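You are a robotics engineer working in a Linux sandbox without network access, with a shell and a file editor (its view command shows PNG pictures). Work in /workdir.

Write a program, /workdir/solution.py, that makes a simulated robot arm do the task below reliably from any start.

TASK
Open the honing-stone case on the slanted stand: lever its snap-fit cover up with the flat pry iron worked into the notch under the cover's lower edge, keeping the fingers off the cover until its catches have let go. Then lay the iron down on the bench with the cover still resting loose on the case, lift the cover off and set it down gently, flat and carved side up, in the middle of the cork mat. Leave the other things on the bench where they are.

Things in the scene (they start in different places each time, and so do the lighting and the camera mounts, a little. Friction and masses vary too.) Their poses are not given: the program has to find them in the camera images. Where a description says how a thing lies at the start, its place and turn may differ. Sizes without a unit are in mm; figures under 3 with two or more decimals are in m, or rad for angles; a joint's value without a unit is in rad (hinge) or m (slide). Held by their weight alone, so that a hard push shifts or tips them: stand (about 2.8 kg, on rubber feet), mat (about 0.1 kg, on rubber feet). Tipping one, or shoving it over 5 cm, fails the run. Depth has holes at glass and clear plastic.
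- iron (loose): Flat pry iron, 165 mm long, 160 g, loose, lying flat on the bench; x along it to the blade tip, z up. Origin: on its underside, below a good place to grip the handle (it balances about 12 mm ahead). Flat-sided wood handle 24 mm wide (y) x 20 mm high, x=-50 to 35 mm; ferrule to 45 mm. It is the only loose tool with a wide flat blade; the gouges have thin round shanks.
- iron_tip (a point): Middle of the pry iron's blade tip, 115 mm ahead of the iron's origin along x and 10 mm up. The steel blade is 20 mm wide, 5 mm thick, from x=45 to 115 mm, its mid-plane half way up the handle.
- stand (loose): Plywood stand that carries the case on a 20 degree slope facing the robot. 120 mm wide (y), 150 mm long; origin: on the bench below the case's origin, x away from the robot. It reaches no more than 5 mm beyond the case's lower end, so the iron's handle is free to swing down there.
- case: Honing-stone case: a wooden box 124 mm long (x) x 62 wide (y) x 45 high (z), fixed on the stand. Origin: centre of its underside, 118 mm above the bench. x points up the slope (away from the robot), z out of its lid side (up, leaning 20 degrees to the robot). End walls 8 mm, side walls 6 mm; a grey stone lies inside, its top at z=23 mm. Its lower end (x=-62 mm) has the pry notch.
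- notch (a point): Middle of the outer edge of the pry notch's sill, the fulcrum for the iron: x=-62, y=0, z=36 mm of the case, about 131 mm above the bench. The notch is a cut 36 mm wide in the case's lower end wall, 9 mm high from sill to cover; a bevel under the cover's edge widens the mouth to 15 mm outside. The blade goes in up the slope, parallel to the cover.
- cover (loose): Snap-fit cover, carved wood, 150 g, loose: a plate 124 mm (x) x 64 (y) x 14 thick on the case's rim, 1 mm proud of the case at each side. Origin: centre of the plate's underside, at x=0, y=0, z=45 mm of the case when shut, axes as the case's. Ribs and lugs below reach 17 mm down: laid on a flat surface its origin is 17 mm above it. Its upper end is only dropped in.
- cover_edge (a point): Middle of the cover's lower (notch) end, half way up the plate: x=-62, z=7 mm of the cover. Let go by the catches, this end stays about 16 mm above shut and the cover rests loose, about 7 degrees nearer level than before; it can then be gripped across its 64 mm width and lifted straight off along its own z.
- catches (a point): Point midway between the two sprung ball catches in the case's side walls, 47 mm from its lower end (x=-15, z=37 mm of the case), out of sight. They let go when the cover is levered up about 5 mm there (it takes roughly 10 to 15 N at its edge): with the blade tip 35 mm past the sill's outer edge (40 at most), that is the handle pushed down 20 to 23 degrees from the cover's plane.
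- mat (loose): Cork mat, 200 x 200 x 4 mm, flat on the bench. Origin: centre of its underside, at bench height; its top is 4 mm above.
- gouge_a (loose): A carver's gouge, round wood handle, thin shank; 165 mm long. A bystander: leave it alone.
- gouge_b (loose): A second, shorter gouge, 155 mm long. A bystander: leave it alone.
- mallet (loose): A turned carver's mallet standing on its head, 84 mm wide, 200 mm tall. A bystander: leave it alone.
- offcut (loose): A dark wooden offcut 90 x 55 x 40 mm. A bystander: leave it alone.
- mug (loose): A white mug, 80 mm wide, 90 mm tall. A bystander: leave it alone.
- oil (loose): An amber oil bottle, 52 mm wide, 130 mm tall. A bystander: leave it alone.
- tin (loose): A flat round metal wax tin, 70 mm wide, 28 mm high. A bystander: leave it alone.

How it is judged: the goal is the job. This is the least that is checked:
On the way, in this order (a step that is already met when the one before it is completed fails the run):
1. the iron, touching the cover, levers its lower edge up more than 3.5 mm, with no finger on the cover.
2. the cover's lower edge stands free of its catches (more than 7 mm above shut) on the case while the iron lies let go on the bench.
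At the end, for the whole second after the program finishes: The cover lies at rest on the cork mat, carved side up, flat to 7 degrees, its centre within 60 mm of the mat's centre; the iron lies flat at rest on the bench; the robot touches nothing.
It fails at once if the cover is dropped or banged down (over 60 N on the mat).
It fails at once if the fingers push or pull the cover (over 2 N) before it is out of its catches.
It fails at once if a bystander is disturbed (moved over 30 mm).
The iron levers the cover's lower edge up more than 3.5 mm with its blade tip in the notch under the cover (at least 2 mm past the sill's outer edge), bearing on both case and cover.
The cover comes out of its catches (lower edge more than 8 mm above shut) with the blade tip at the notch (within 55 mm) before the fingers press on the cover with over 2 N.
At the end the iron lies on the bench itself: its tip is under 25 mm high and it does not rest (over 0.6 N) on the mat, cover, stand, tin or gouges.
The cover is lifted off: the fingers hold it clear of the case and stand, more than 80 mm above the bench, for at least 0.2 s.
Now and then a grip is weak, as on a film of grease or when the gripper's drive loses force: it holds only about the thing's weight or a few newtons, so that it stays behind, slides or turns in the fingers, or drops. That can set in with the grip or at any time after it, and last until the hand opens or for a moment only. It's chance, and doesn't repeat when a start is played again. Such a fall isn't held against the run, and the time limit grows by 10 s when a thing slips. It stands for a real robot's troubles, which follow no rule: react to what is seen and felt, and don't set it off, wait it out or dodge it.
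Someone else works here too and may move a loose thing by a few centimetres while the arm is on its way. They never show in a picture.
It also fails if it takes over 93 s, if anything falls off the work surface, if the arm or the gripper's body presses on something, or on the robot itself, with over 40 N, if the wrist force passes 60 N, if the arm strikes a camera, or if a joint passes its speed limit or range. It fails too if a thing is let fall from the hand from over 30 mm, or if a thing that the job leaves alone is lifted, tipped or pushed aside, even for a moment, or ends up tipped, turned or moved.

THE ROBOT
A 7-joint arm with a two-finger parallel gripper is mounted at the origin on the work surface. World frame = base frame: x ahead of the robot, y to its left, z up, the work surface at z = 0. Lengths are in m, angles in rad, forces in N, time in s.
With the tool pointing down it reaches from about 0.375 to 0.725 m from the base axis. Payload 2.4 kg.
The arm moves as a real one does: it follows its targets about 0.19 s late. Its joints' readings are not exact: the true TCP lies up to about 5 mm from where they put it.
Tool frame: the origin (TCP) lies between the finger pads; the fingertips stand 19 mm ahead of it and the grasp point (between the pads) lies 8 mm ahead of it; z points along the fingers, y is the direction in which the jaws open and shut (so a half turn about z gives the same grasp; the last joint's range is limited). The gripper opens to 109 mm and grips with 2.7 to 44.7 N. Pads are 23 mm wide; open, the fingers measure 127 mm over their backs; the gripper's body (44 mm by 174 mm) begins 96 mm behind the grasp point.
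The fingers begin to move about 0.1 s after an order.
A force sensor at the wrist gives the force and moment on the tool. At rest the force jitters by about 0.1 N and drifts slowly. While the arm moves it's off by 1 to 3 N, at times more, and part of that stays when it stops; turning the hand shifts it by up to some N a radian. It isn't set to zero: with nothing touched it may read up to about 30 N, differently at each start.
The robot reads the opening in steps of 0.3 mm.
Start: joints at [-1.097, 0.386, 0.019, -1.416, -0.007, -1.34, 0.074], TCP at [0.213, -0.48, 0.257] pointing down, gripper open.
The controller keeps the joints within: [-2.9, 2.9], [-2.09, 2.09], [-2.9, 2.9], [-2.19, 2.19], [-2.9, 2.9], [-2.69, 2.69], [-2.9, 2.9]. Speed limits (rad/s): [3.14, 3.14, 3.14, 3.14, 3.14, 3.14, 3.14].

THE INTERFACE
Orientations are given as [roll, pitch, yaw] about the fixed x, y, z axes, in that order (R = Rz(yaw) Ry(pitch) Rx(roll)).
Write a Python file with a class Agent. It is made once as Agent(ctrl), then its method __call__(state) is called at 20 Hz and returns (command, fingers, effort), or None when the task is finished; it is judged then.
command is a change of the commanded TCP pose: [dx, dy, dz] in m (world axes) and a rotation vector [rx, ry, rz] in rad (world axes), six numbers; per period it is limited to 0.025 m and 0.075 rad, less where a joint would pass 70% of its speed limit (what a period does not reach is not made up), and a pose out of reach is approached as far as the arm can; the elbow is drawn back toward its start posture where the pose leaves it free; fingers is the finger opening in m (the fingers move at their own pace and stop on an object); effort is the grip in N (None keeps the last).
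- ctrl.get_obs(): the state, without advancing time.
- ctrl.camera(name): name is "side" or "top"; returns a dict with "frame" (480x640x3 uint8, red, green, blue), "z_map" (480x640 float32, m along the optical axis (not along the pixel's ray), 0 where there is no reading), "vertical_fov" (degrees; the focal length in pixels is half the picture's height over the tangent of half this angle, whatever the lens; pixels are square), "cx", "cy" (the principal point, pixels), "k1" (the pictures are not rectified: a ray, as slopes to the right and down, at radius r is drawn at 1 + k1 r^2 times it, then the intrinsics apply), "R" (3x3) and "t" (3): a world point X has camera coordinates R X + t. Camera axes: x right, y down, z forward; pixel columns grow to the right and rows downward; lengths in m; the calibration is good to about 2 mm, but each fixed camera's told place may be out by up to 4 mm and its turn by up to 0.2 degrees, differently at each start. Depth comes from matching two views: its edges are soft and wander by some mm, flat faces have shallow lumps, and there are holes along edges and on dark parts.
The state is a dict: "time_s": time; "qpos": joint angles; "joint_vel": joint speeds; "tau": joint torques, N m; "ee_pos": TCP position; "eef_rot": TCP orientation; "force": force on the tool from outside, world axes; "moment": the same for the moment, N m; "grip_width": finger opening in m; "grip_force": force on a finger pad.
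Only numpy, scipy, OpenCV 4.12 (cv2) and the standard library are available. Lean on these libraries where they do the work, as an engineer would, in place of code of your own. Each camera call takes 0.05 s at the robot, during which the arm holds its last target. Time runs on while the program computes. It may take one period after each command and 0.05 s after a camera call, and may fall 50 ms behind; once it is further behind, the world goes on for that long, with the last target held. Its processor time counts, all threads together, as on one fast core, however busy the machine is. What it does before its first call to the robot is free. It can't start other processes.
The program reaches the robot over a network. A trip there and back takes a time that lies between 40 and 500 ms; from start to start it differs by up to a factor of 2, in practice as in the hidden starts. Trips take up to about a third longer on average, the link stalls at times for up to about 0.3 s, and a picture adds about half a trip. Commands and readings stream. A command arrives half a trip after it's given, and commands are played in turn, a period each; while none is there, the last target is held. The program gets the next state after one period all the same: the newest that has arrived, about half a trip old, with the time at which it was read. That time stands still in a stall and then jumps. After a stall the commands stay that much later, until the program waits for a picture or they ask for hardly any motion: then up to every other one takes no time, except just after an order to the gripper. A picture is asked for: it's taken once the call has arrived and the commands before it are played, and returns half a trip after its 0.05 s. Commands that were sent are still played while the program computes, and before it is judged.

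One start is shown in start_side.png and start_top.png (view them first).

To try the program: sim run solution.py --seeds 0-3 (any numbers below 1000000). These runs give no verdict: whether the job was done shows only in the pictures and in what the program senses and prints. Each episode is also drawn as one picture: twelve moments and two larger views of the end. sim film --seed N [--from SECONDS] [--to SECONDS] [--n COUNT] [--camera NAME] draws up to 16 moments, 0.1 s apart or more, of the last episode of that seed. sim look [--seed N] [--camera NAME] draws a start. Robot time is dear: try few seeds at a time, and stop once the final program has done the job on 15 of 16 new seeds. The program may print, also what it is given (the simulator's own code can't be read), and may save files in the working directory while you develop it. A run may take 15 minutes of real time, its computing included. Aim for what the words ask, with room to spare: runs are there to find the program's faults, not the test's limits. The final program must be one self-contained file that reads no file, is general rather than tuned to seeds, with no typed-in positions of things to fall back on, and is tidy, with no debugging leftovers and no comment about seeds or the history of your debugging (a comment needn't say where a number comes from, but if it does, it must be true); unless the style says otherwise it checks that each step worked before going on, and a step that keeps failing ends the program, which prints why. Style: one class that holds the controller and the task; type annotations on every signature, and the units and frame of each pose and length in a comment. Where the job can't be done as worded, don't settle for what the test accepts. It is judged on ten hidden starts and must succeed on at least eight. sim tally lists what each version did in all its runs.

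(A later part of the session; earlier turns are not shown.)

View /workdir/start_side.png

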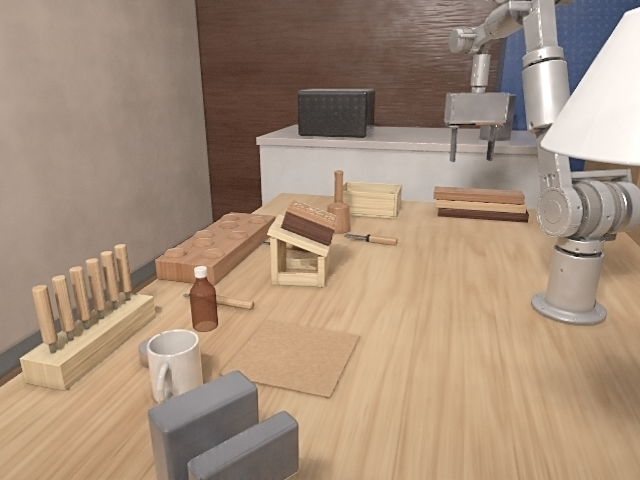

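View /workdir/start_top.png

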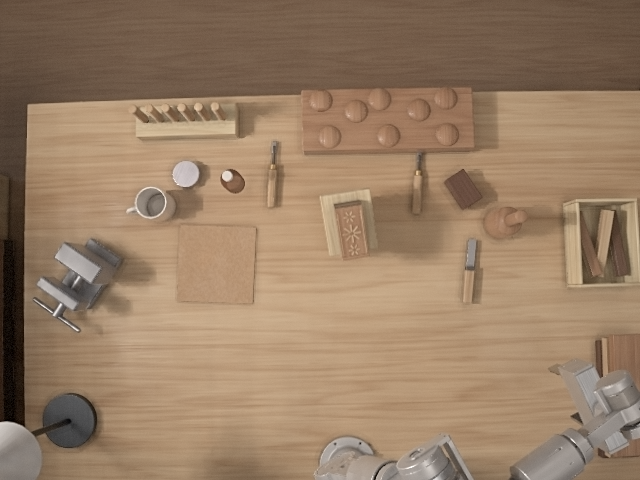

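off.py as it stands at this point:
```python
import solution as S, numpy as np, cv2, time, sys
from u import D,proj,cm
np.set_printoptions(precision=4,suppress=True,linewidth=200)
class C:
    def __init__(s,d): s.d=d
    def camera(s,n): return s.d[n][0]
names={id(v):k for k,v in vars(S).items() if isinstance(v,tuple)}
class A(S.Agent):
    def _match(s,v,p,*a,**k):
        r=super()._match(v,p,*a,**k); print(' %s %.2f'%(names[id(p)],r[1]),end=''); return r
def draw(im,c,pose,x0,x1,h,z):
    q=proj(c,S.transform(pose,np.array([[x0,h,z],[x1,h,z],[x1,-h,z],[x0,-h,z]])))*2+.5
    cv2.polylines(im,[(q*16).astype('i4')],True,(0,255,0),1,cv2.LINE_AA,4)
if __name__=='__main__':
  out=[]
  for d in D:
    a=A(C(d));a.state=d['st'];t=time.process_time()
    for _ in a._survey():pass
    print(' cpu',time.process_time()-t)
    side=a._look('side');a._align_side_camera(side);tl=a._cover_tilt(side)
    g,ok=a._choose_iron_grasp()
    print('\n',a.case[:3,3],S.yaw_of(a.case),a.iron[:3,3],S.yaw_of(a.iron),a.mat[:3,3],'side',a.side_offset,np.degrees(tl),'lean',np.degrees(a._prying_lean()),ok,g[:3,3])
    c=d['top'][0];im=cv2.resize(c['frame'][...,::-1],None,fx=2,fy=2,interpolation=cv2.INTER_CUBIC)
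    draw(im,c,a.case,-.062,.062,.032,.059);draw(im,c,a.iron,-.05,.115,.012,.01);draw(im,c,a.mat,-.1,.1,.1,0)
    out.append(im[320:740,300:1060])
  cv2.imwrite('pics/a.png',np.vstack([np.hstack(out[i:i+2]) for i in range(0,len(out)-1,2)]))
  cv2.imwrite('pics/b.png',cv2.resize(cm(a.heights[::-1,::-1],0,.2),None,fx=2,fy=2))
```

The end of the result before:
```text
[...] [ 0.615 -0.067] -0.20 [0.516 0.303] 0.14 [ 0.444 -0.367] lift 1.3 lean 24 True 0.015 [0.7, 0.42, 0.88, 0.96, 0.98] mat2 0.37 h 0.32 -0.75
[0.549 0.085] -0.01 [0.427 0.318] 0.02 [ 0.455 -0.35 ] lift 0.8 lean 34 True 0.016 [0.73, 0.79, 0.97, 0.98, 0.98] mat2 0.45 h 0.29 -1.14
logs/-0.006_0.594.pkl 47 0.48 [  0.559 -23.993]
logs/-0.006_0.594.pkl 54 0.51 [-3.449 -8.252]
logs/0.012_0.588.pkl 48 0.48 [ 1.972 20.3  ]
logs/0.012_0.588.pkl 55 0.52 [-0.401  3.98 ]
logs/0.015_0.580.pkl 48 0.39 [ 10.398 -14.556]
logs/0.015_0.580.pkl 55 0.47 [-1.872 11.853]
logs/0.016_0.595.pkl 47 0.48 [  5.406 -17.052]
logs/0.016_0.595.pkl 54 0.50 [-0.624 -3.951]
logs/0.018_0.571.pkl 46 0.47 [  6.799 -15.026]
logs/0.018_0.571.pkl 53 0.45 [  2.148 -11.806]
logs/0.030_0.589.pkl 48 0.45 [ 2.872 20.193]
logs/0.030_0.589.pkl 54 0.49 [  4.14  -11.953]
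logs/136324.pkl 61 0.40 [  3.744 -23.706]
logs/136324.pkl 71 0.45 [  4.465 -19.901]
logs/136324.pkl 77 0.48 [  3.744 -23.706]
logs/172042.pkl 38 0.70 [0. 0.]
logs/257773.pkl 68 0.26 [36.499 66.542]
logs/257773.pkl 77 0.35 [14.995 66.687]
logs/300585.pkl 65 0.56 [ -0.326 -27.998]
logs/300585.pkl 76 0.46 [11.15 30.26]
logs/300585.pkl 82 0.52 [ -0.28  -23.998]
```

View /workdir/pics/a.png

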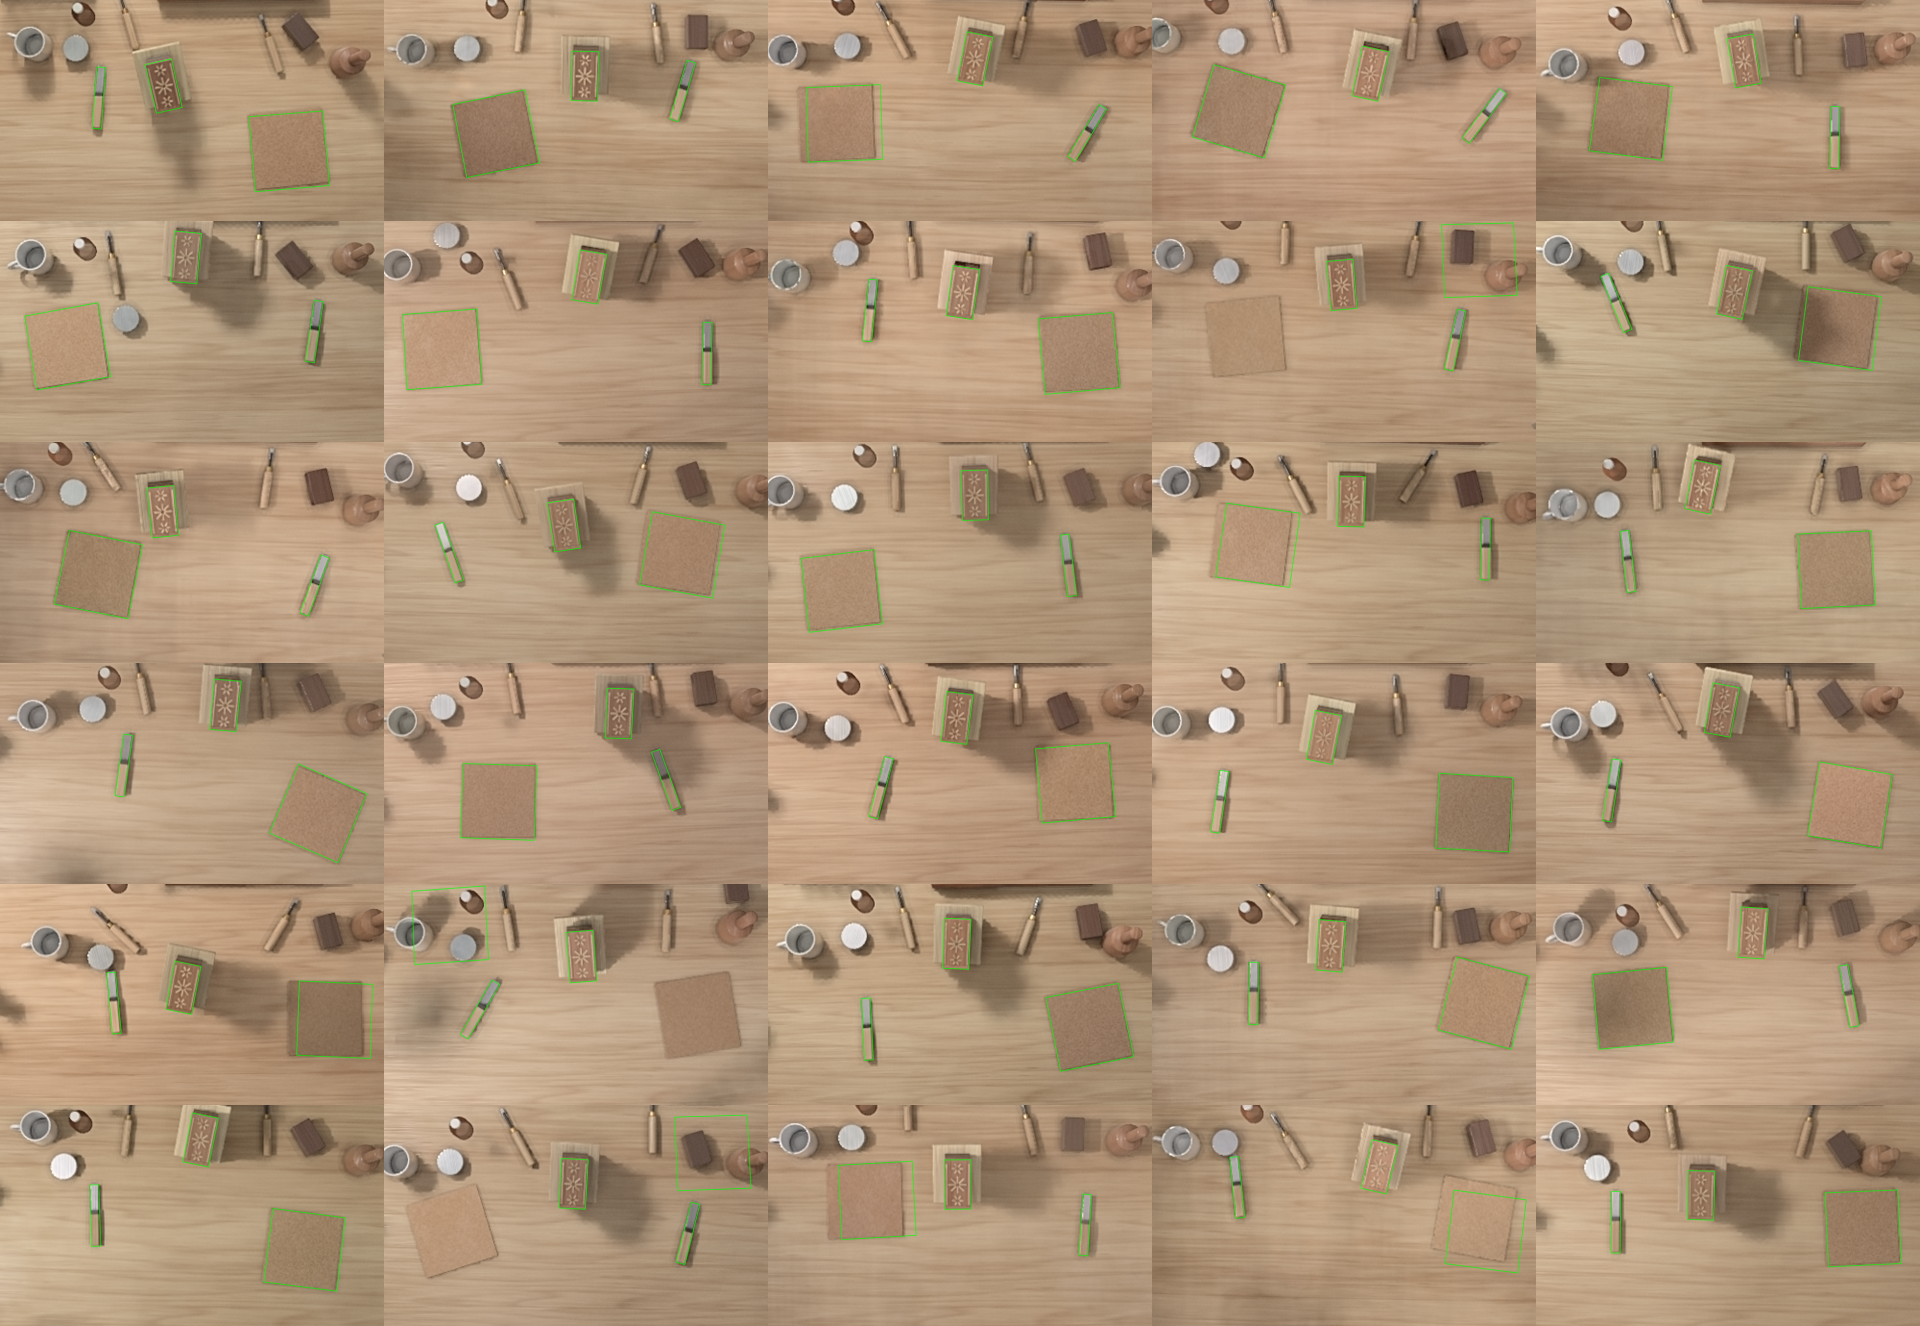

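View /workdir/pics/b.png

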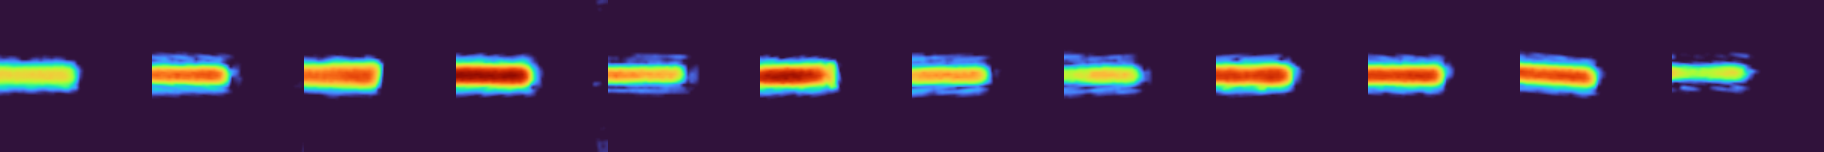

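```bash
cd /workdir; cat > v.py <<'E'
from off import *
import glob,pickle
np.set_printoptions(precision=2,suppress=True,linewidth=220)
def feats(top):
    L=top['light'];g=np.log(L+4);F={}
    dx=lambda a:cv2.Sobel(a,cv2.CV_32F,1,0,ksize=1)
    dy=lambda a:cv2.Sobel(a,cv2.CV_32F,0,1,ksize=1)
    F['log']=abs(dx(g))
    h=dx(g);F['loghp']=abs(h-cv2.blur(h,(5,5)))
    h=dx(np.sqrt(L));F['sqrthp']=abs(h-cv2.blur(h,(5,5)))
    h=dx(L);F['linhp']=abs(h-cv2.blur(h,(5,5)))
    h=dx(cv2.GaussianBlur(np.sqrt(L),(0,0),.8));F['sqrtb']=abs(h-cv2.blur(h,(5,5)))
    h=dx(cv2.GaussianBlur(g,(0,0),.8));F['logb']=abs(h-cv2.blur(h,(5,5)))
    return F
def fin(top,e,fill):
    flat=cv2.erode((abs(top['height'])<.015).astype('u1'),np.ones((7,7)))>0
    m=np.median(e[flat]);e=cv2.GaussianBlur(np.minimum(e,4*m),(0,0),1.5)
    return np.where(flat,np.clip((e/np.median(e[flat])-1.1)/.7,0,1),np.float32(fill))
R={}
for d in D:
    a=S.Agent(C(d));a.state=d['st'];top=a._look('top')
    for k,e in feats(top).items():
        top['cork']=fin(top,e,0.15)
        p,s=a._match(top,S.MAT,S.make_pose(S.SEARCH_CENTRE),.5,np.pi/4,.005,level=S.FLAT)
        q=proj(top,S.transform(p,np.array([[1,1,0],[1,-1,0],[-1,-1,0],[-1,1,0]])*.11)).astype('i4');cv2.fillConvexPoly(top['cork'],q,0)
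        _,s2=a._match(top,S.MAT,S.make_pose(S.SEARCH_CENTRE),.5,np.pi/4,.005,level=S.FLAT)
        R.setdefault(k,[]).append((*p[:2,3],s,s2))
med=np.median([np.array(v)[:,:2] for v in R.values()],0);np.save('mats.npy',med)
for k,v in R.items():
    v=np.array(v);print(k,'err',np.sort(np.linalg.norm(v[:,:2]-med,axis=1)*1e3)[-4:],'min',np.sort(v[:,2])[:3],'rival',v[:,3].max().round(2),'gap',np.sort(v[:,2]-v[:,3])[:3])
ims=[]
for f in sorted(glob.glob('logs/*.pkl')):
    L,V,M,T=pickle.load(open(f,'rb'))
    for m in [m for m in M if m[2]=='BLADE_END'][1::2]:
        st,n,v=V[m[1]];a=S.Agent(C({'top':[v]}));a.state=st;top=a._look('top')
        im=a._rectify(top,'frame',m[4],100,.0003)[...,::-1].copy();cv2.rectangle(im,(-1,67),(100,133),(0,255,0));ims.append(im)
ims=ims[:12];cv2.imwrite('pics/b.png',np.vstack([np.hstack(ims[:6]),np.hstack(ims[6:12])]))
E
python3 v.py
```

View /workdir/pics/b.png

```text
log err [ 15.    20.    25.   236.39] min [0.51 0.57 0.58] rival 0.72 gap [0.03 0.04 0.06]
loghp err [ 10.    12.01  27.5  222.88] min [0.52 0.58 0.59] rival 0.63 gap [0.09 0.12 0.14]
sqrthp err [ 25.11  27.5   31.48 222.88] min [0.5  0.54 0.58] rival 0.56 gap [0.11 0.13 0.19]
linhp err [ 12.01  25.11  39.29 221.75] min [0.4  0.56 0.58] rival 0.44 gap [0.01 0.19 0.21]
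sqrtb err [ 20.62  20.62  23.35 221.11] min [0.55 0.63 0.64] rival 0.53 gap [0.11 0.18 0.18]
logb err [ 20.62  20.62  23.35 221.11] min [0.54 0.63 0.63] rival 0.6 gap [0.02 0.1  0.12]
```

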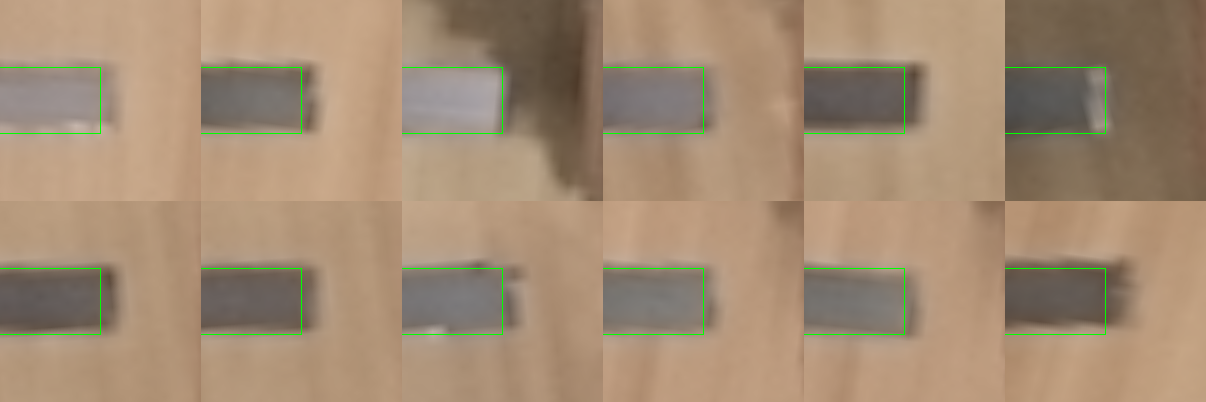

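```bash
cd /workdir; cat > v.py <<'E'
from off import *
import glob,pickle
ims=[]
for d in D:
    a=S.Agent(C(d));a.state=d['st'];top=a._look('top')
    ims.append(cm(top['height'][150:400,130:514],-.015,.025))
cv2.imwrite('pics/a.png',np.vstack([np.hstack(ims[i:i+5]) for i in range(0,30,5)]))
ims=[]
for f in sorted(glob.glob('logs/*.pkl')):
    L,V,M,T=pickle.load(open(f,'rb'))
    for m in [m for m in M if m[2]=='BLADE_END'][1::2]:
        st,n,v=V[m[1]];a=S.Agent(C({'top':[v]}));a.state=st;top=a._look('top')
        fr=v['frame'].astype('f4');top['light']=fr[...,2]-fr[...,0]
        p,s=a._match(top,('light',)+S.BLADE_END[1:],m[4],.03,0,.001);p,s=a._match(top,('light',)+S.BLADE_END[1:],p,.002,0,.0004)
        print(round(s,2),(np.linalg.inv(m[4])@p)[:2,3]*1e3)
        im=a._rectify(top,'frame',p,100,.0003)[...,::-1].copy();cv2.rectangle(im,(-1,67),(100,133),(0,255,0));ims.append(im)
ims=ims[:12];cv2.imwrite('pics/b.png',np.vstack([np.hstack(ims[:6]),np.hstack(ims[6:12])]))
E
python3 v.py
```

View /workdir/pics/a.png

View /workdir/pics/b.png

```text
0.96 [ 2.4 -0.4]
0.96 [ 3.  -0.4]
0.93 [ 2.  -0.4]
0.96 [2. 0.]
0.96 [ 4.4 -0.6]
0.95 [-1. -0.]
0.96 [ 3.4 -0.4]
0.96 [ 3.4 -0.4]
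0.96 [ 2.6 -0.4]
0.96 [ 2.4 -0.4]
0.95 [ 2.4 -0. ]
0.96 [ 5.4 -2. ]
```

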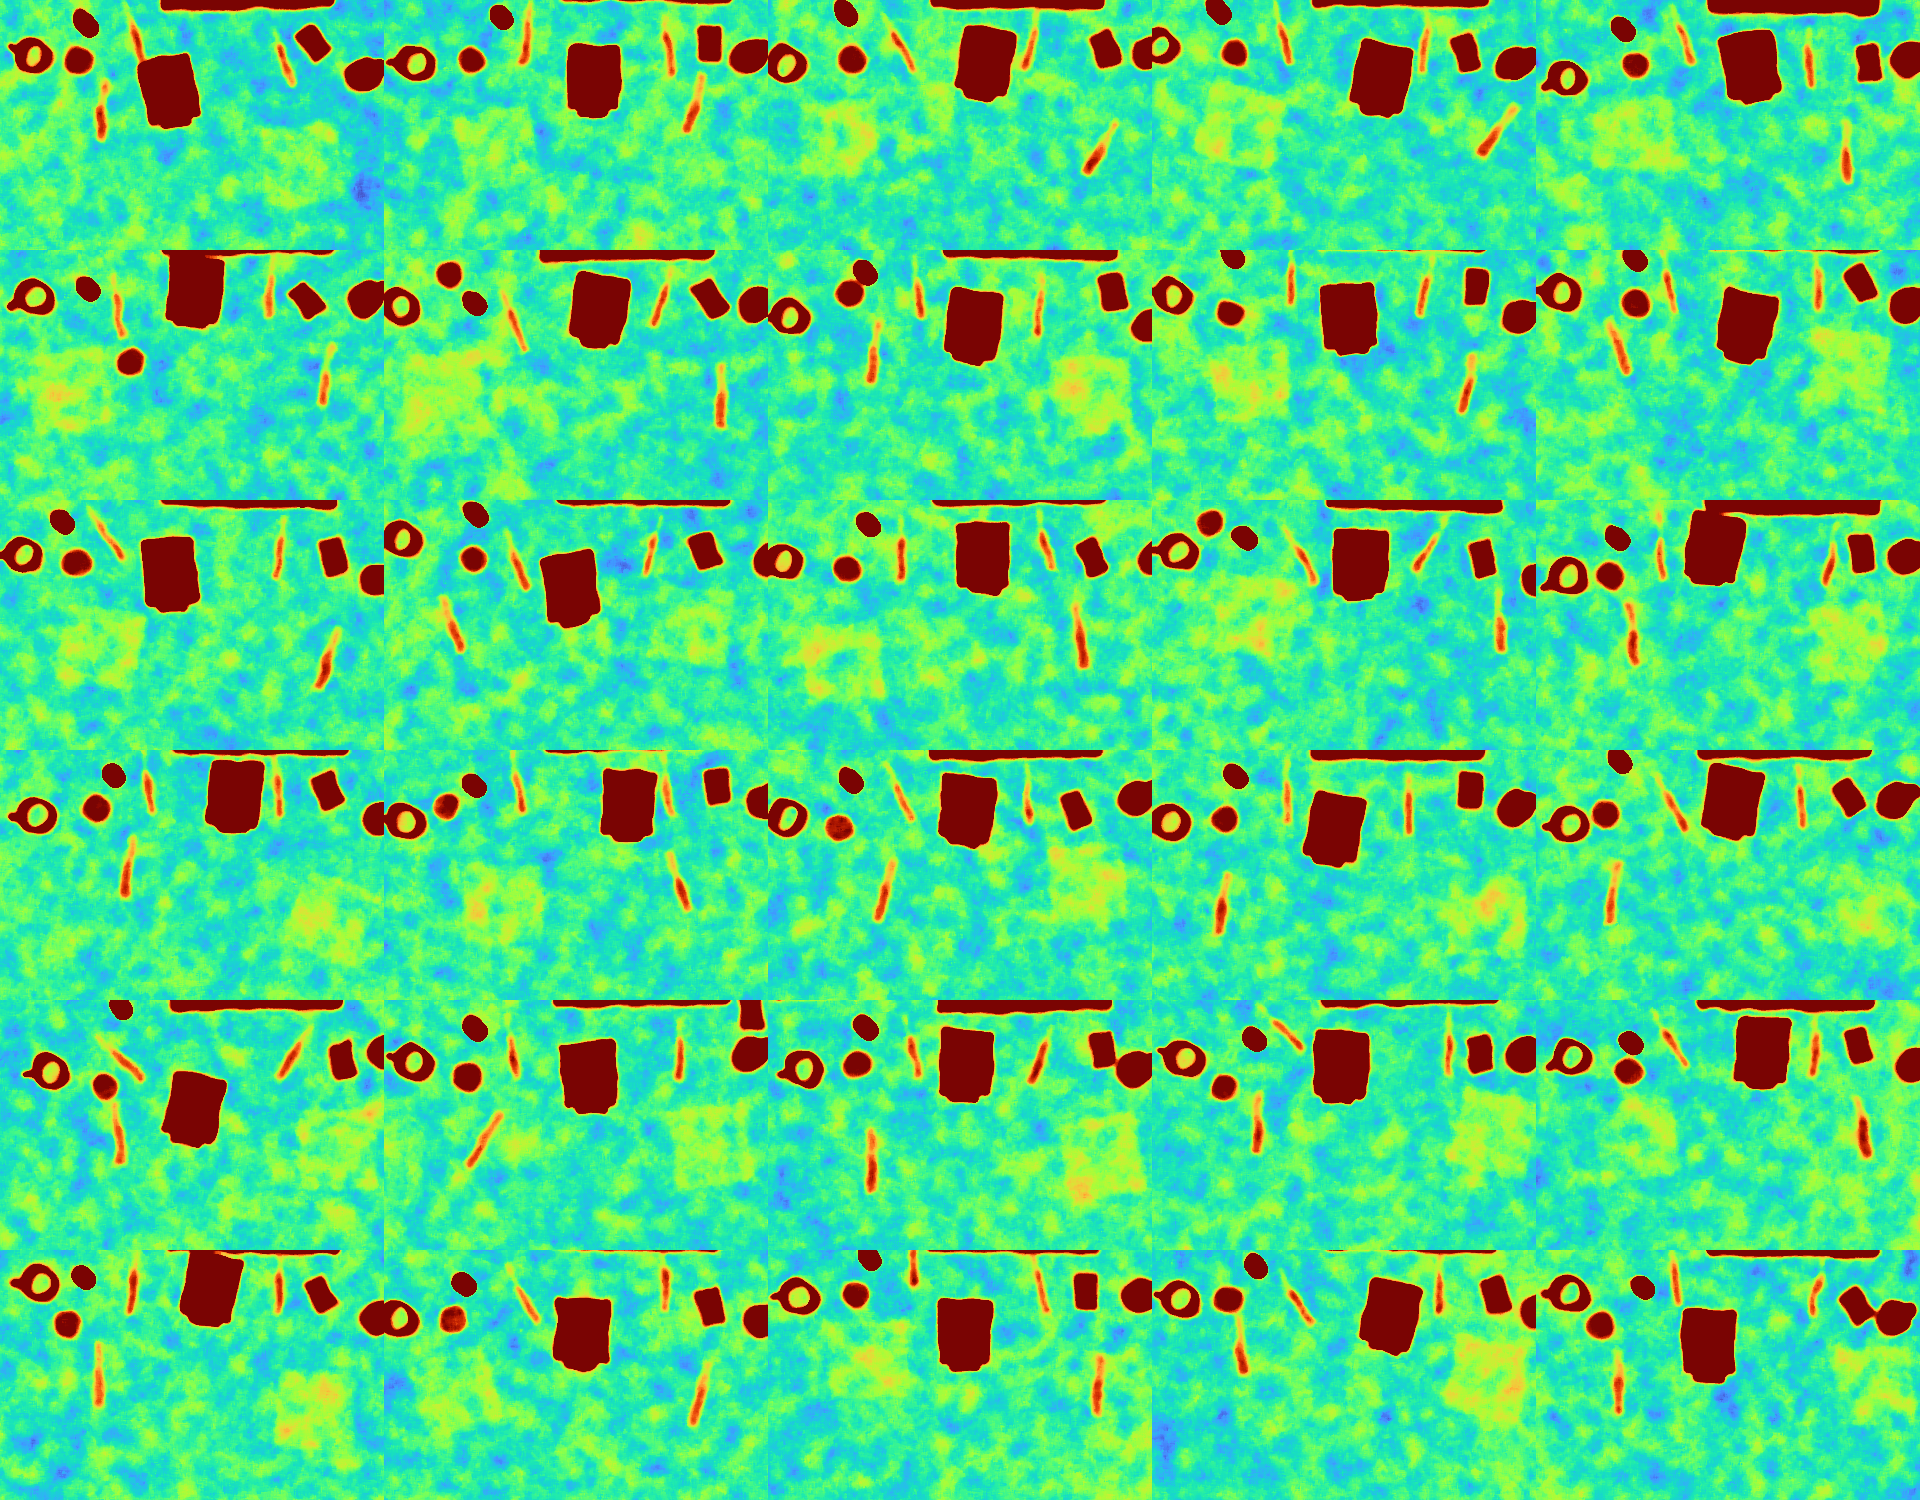

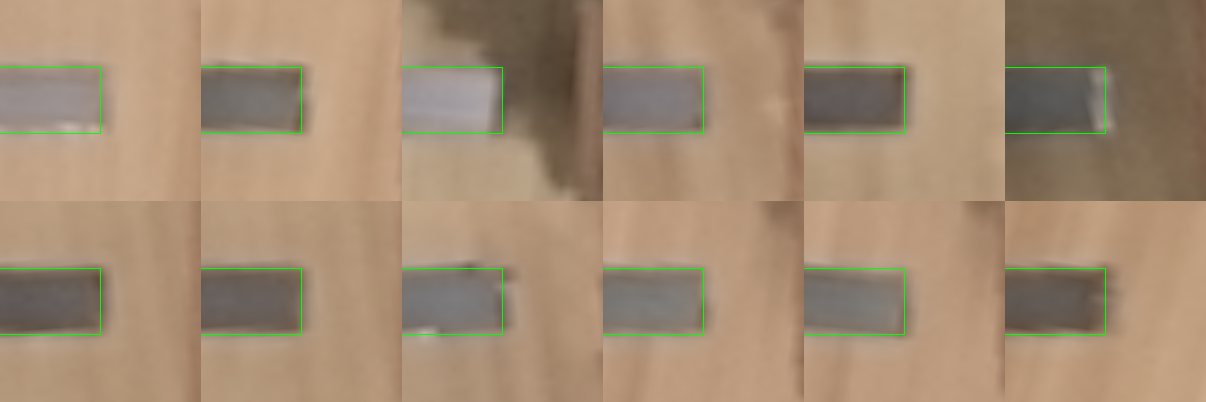

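```bash
cd /workdir; cat > v.py <<'E'
from off import *
import glob,pickle
np.set_printoptions(precision=2,suppress=True,linewidth=220)
def feats(top):
    L=top['light'];g=np.log(L+4);F={}
    dx=lambda a:cv2.Sobel(a,cv2.CV_32F,1,0,ksize=1)
    h=dx(g);F['loghp']=abs(h-cv2.blur(h,(5,5)))
    h=dx(np.sqrt(L));F['sqrthp']=abs(h-cv2.blur(h,(5,5)))
    h=dx(L);F['linhp']=abs(h-cv2.blur(h,(5,5)))
    h=dx(cv2.GaussianBlur(np.sqrt(L),(0,0),.8));F['sqrtb']=abs(h-cv2.blur(h,(5,5)))
    F['sob2']=abs(cv2.Sobel(np.sqrt(L),cv2.CV_32F,2,0,ksize=5))
    F['sobxy']=abs(cv2.Sobel(np.sqrt(L),cv2.CV_32F,1,1,ksize=3))
    F['sob23']=abs(cv2.Sobel(np.sqrt(L),cv2.CV_32F,2,0,ksize=3))
    return F
def fin(top,e,fill):
    flat=cv2.erode((abs(top['height'])<.017).astype('u1'),np.ones((9,9)))>0
    m=np.median(e[flat]);e=cv2.GaussianBlur(np.minimum(e,4*m),(0,0),1.5)
    return np.where(flat,np.clip((e/np.median(e[flat])-1.1)/.7,0,1),np.float32(fill))
R={}
for d in D:
    a=S.Agent(C(d));a.state=d['st'];top=a._look('top')
    for k,e in feats(top).items():
        top['cork']=fin(top,e,0.)
        p,s=a._match(top,S.MAT,S.make_pose(S.SEARCH_CENTRE),.5,np.pi/4,.005)
        q=proj(top,S.transform(p,np.array([[1,1,0],[1,-1,0],[-1,-1,0],[-1,1,0]])*.11)).astype('i4');cv2.fillConvexPoly(top['cork'],q,0)
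        _,s2=a._match(top,S.MAT,S.make_pose(S.SEARCH_CENTRE),.5,np.pi/4,.005)
        R.setdefault(k,[]).append((*p[:2,3],s,s2))
med=np.median([np.array(v)[:,:2] for v in R.values()],0);np.save('mats.npy',med)
for k,v in R.items():
    v=np.array(v);print(k,'err',np.sort(np.linalg.norm(v[:,:2]-med,axis=1)*1e3)[-4:],'min',np.sort(v[:,2])[:3],'rival',v[:,3].max().round(2),'gap',np.sort(v[:,2]-v[:,3])[:3])
R={}
for f in sorted(glob.glob('logs/*.pkl')):
    if '257773' in f: continue
    L,V,M,T=pickle.load(open(f,'rb'))
    m0=[m for m in M if m[2]=='MAT'][0]
    for m in M:
        if m[2]=='MAT' and m[0]>1:
            st,n,v=V[m[1]];a=S.Agent(C({'top':[v]}));a.state=st;top=a._look('top')
            for k,e in feats(top).items():
              for fill in(0,.3,.5):
                top['cork']=fin(top,e,fill)
                r,s=a._match(top,S.MAT,m0[4],.07,.4,.004);R.setdefault((k,fill),[]).append((np.linalg.norm(1e3*(r-m0[4])[:2,3]),s))
for k,v in R.items(): v=np.array(v);print(k,np.sort(v[:,0])[-6:],np.sort(v[:,1])[[0,1,5]])
E
python3 v.py
```

```text
loghp err [10.   15.   15.79 17.08] min [0.52 0.58 0.59] rival 0.63 gap [0.08 0.11 0.13]
sqrthp err [ 6.9  13.07 15.   16.56] min [0.5  0.54 0.59] rival 0.57 gap [0.1  0.11 0.21]
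linhp err [ 16.56  22.06  40.29 446.26] min [0.4  0.56 0.59] rival 0.48 gap [0.04 0.14 0.21]
sqrtb err [ 23.55  28.73  30.   445.63] min [0.55 0.63 0.64] rival 0.56 gap [0.14 0.15 0.15]
sob2 err [ 23.13  23.74  27.12 481.61] min [0.59 0.68 0.7 ] rival 0.61 gap [0.11 0.13 0.17]
sobxy err [16.36 17.82 20.62 25.5 ] min [0.45 0.46 0.57] rival 0.59 gap [0.03 0.13 0.19]
sob23 err [10.   10.33 12.74 13.07] min [0.48 0.51 0.55] rival 0.58 gap [0.05 0.13 0.16]
('loghp', 0) [80.5  82.37 82.37 84.38 91.21 96.17] [0.22 0.23 0.25]
('loghp', 0.3) [20.4  23.32 24.   32.25 41.18 48.17] [0.28 0.33 0.38]
('loghp', 0.5) [16.49 16.49 17.89 20.   24.   26.83] [0.41 0.46 0.5 ]
('sqrthp', 0) [80.5  82.37 82.37 82.37 93.72 96.17] [0.22 0.23 0.28]
('sqrthp', 0.3) [21.54 23.32 24.   35.78 35.78 77.25] [0.28 0.35 0.39]
('sqrthp', 0.5) [16.49 17.89 20.   20.   21.54 24.  ] [0.41 0.49 0.51]
('linhp', 0) [80.5  80.5  82.37 82.37 93.72 96.17] [0.22 0.22 0.28]
('linhp', 0.3) [23.32 24.   24.   30.46 35.78 67.05] [0.33 0.36 0.41]
('linhp', 0.5) [20.   20.   20.   20.4  21.54 24.  ] [0.41 0.5  0.53]
('sqrtb', 0) [ 82.37  84.38  85.04  99.04 101.82 101.82] [0.22 0.25 0.28]
('sqrtb', 0.3) [32.   43.08 63.25 68.82 69.97 74.73] [0.27 0.31 0.34]
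('sqrtb', 0.5) [21.54 23.32 26.83 28.   34.18 69.86] [0.36 0.39 0.45]
('sob2', 0) [ 82.37  85.04  88.81 101.82 101.82 101.82] [0.24 0.24 0.27]
('sob2', 0.3) [32.   39.4  50.91 63.25 82.46 85.6 ] [0.29 0.32 0.35]
('sob2', 0.5) [24.   28.   29.12 40.2  45.25 85.6 ] [0.33 0.42 0.45]
('sobxy', 0) [80.5  80.5  82.37 82.37 85.04 88.81] [0.22 0.23 0.25]
('sobxy', 0.3) [16.97 20.   20.4  22.63 48.17 58.24] [0.3  0.33 0.36]
('sobxy', 0.5) [12.65 14.42 14.42 14.42 16.   16.49] [0.44 0.45 0.51]
('sob23', 0) [ 82.37  84.38  93.72  93.72  99.04 101.82] [0.22 0.22 0.25]
('sob23', 0.3) [24.33 24.33 26.83 28.   32.25 36.  ] [0.27 0.34 0.37]
('sob23', 0.5) [21.54 24.   24.   24.33 28.   28.  ] [0.41 0.47 0.51]
```

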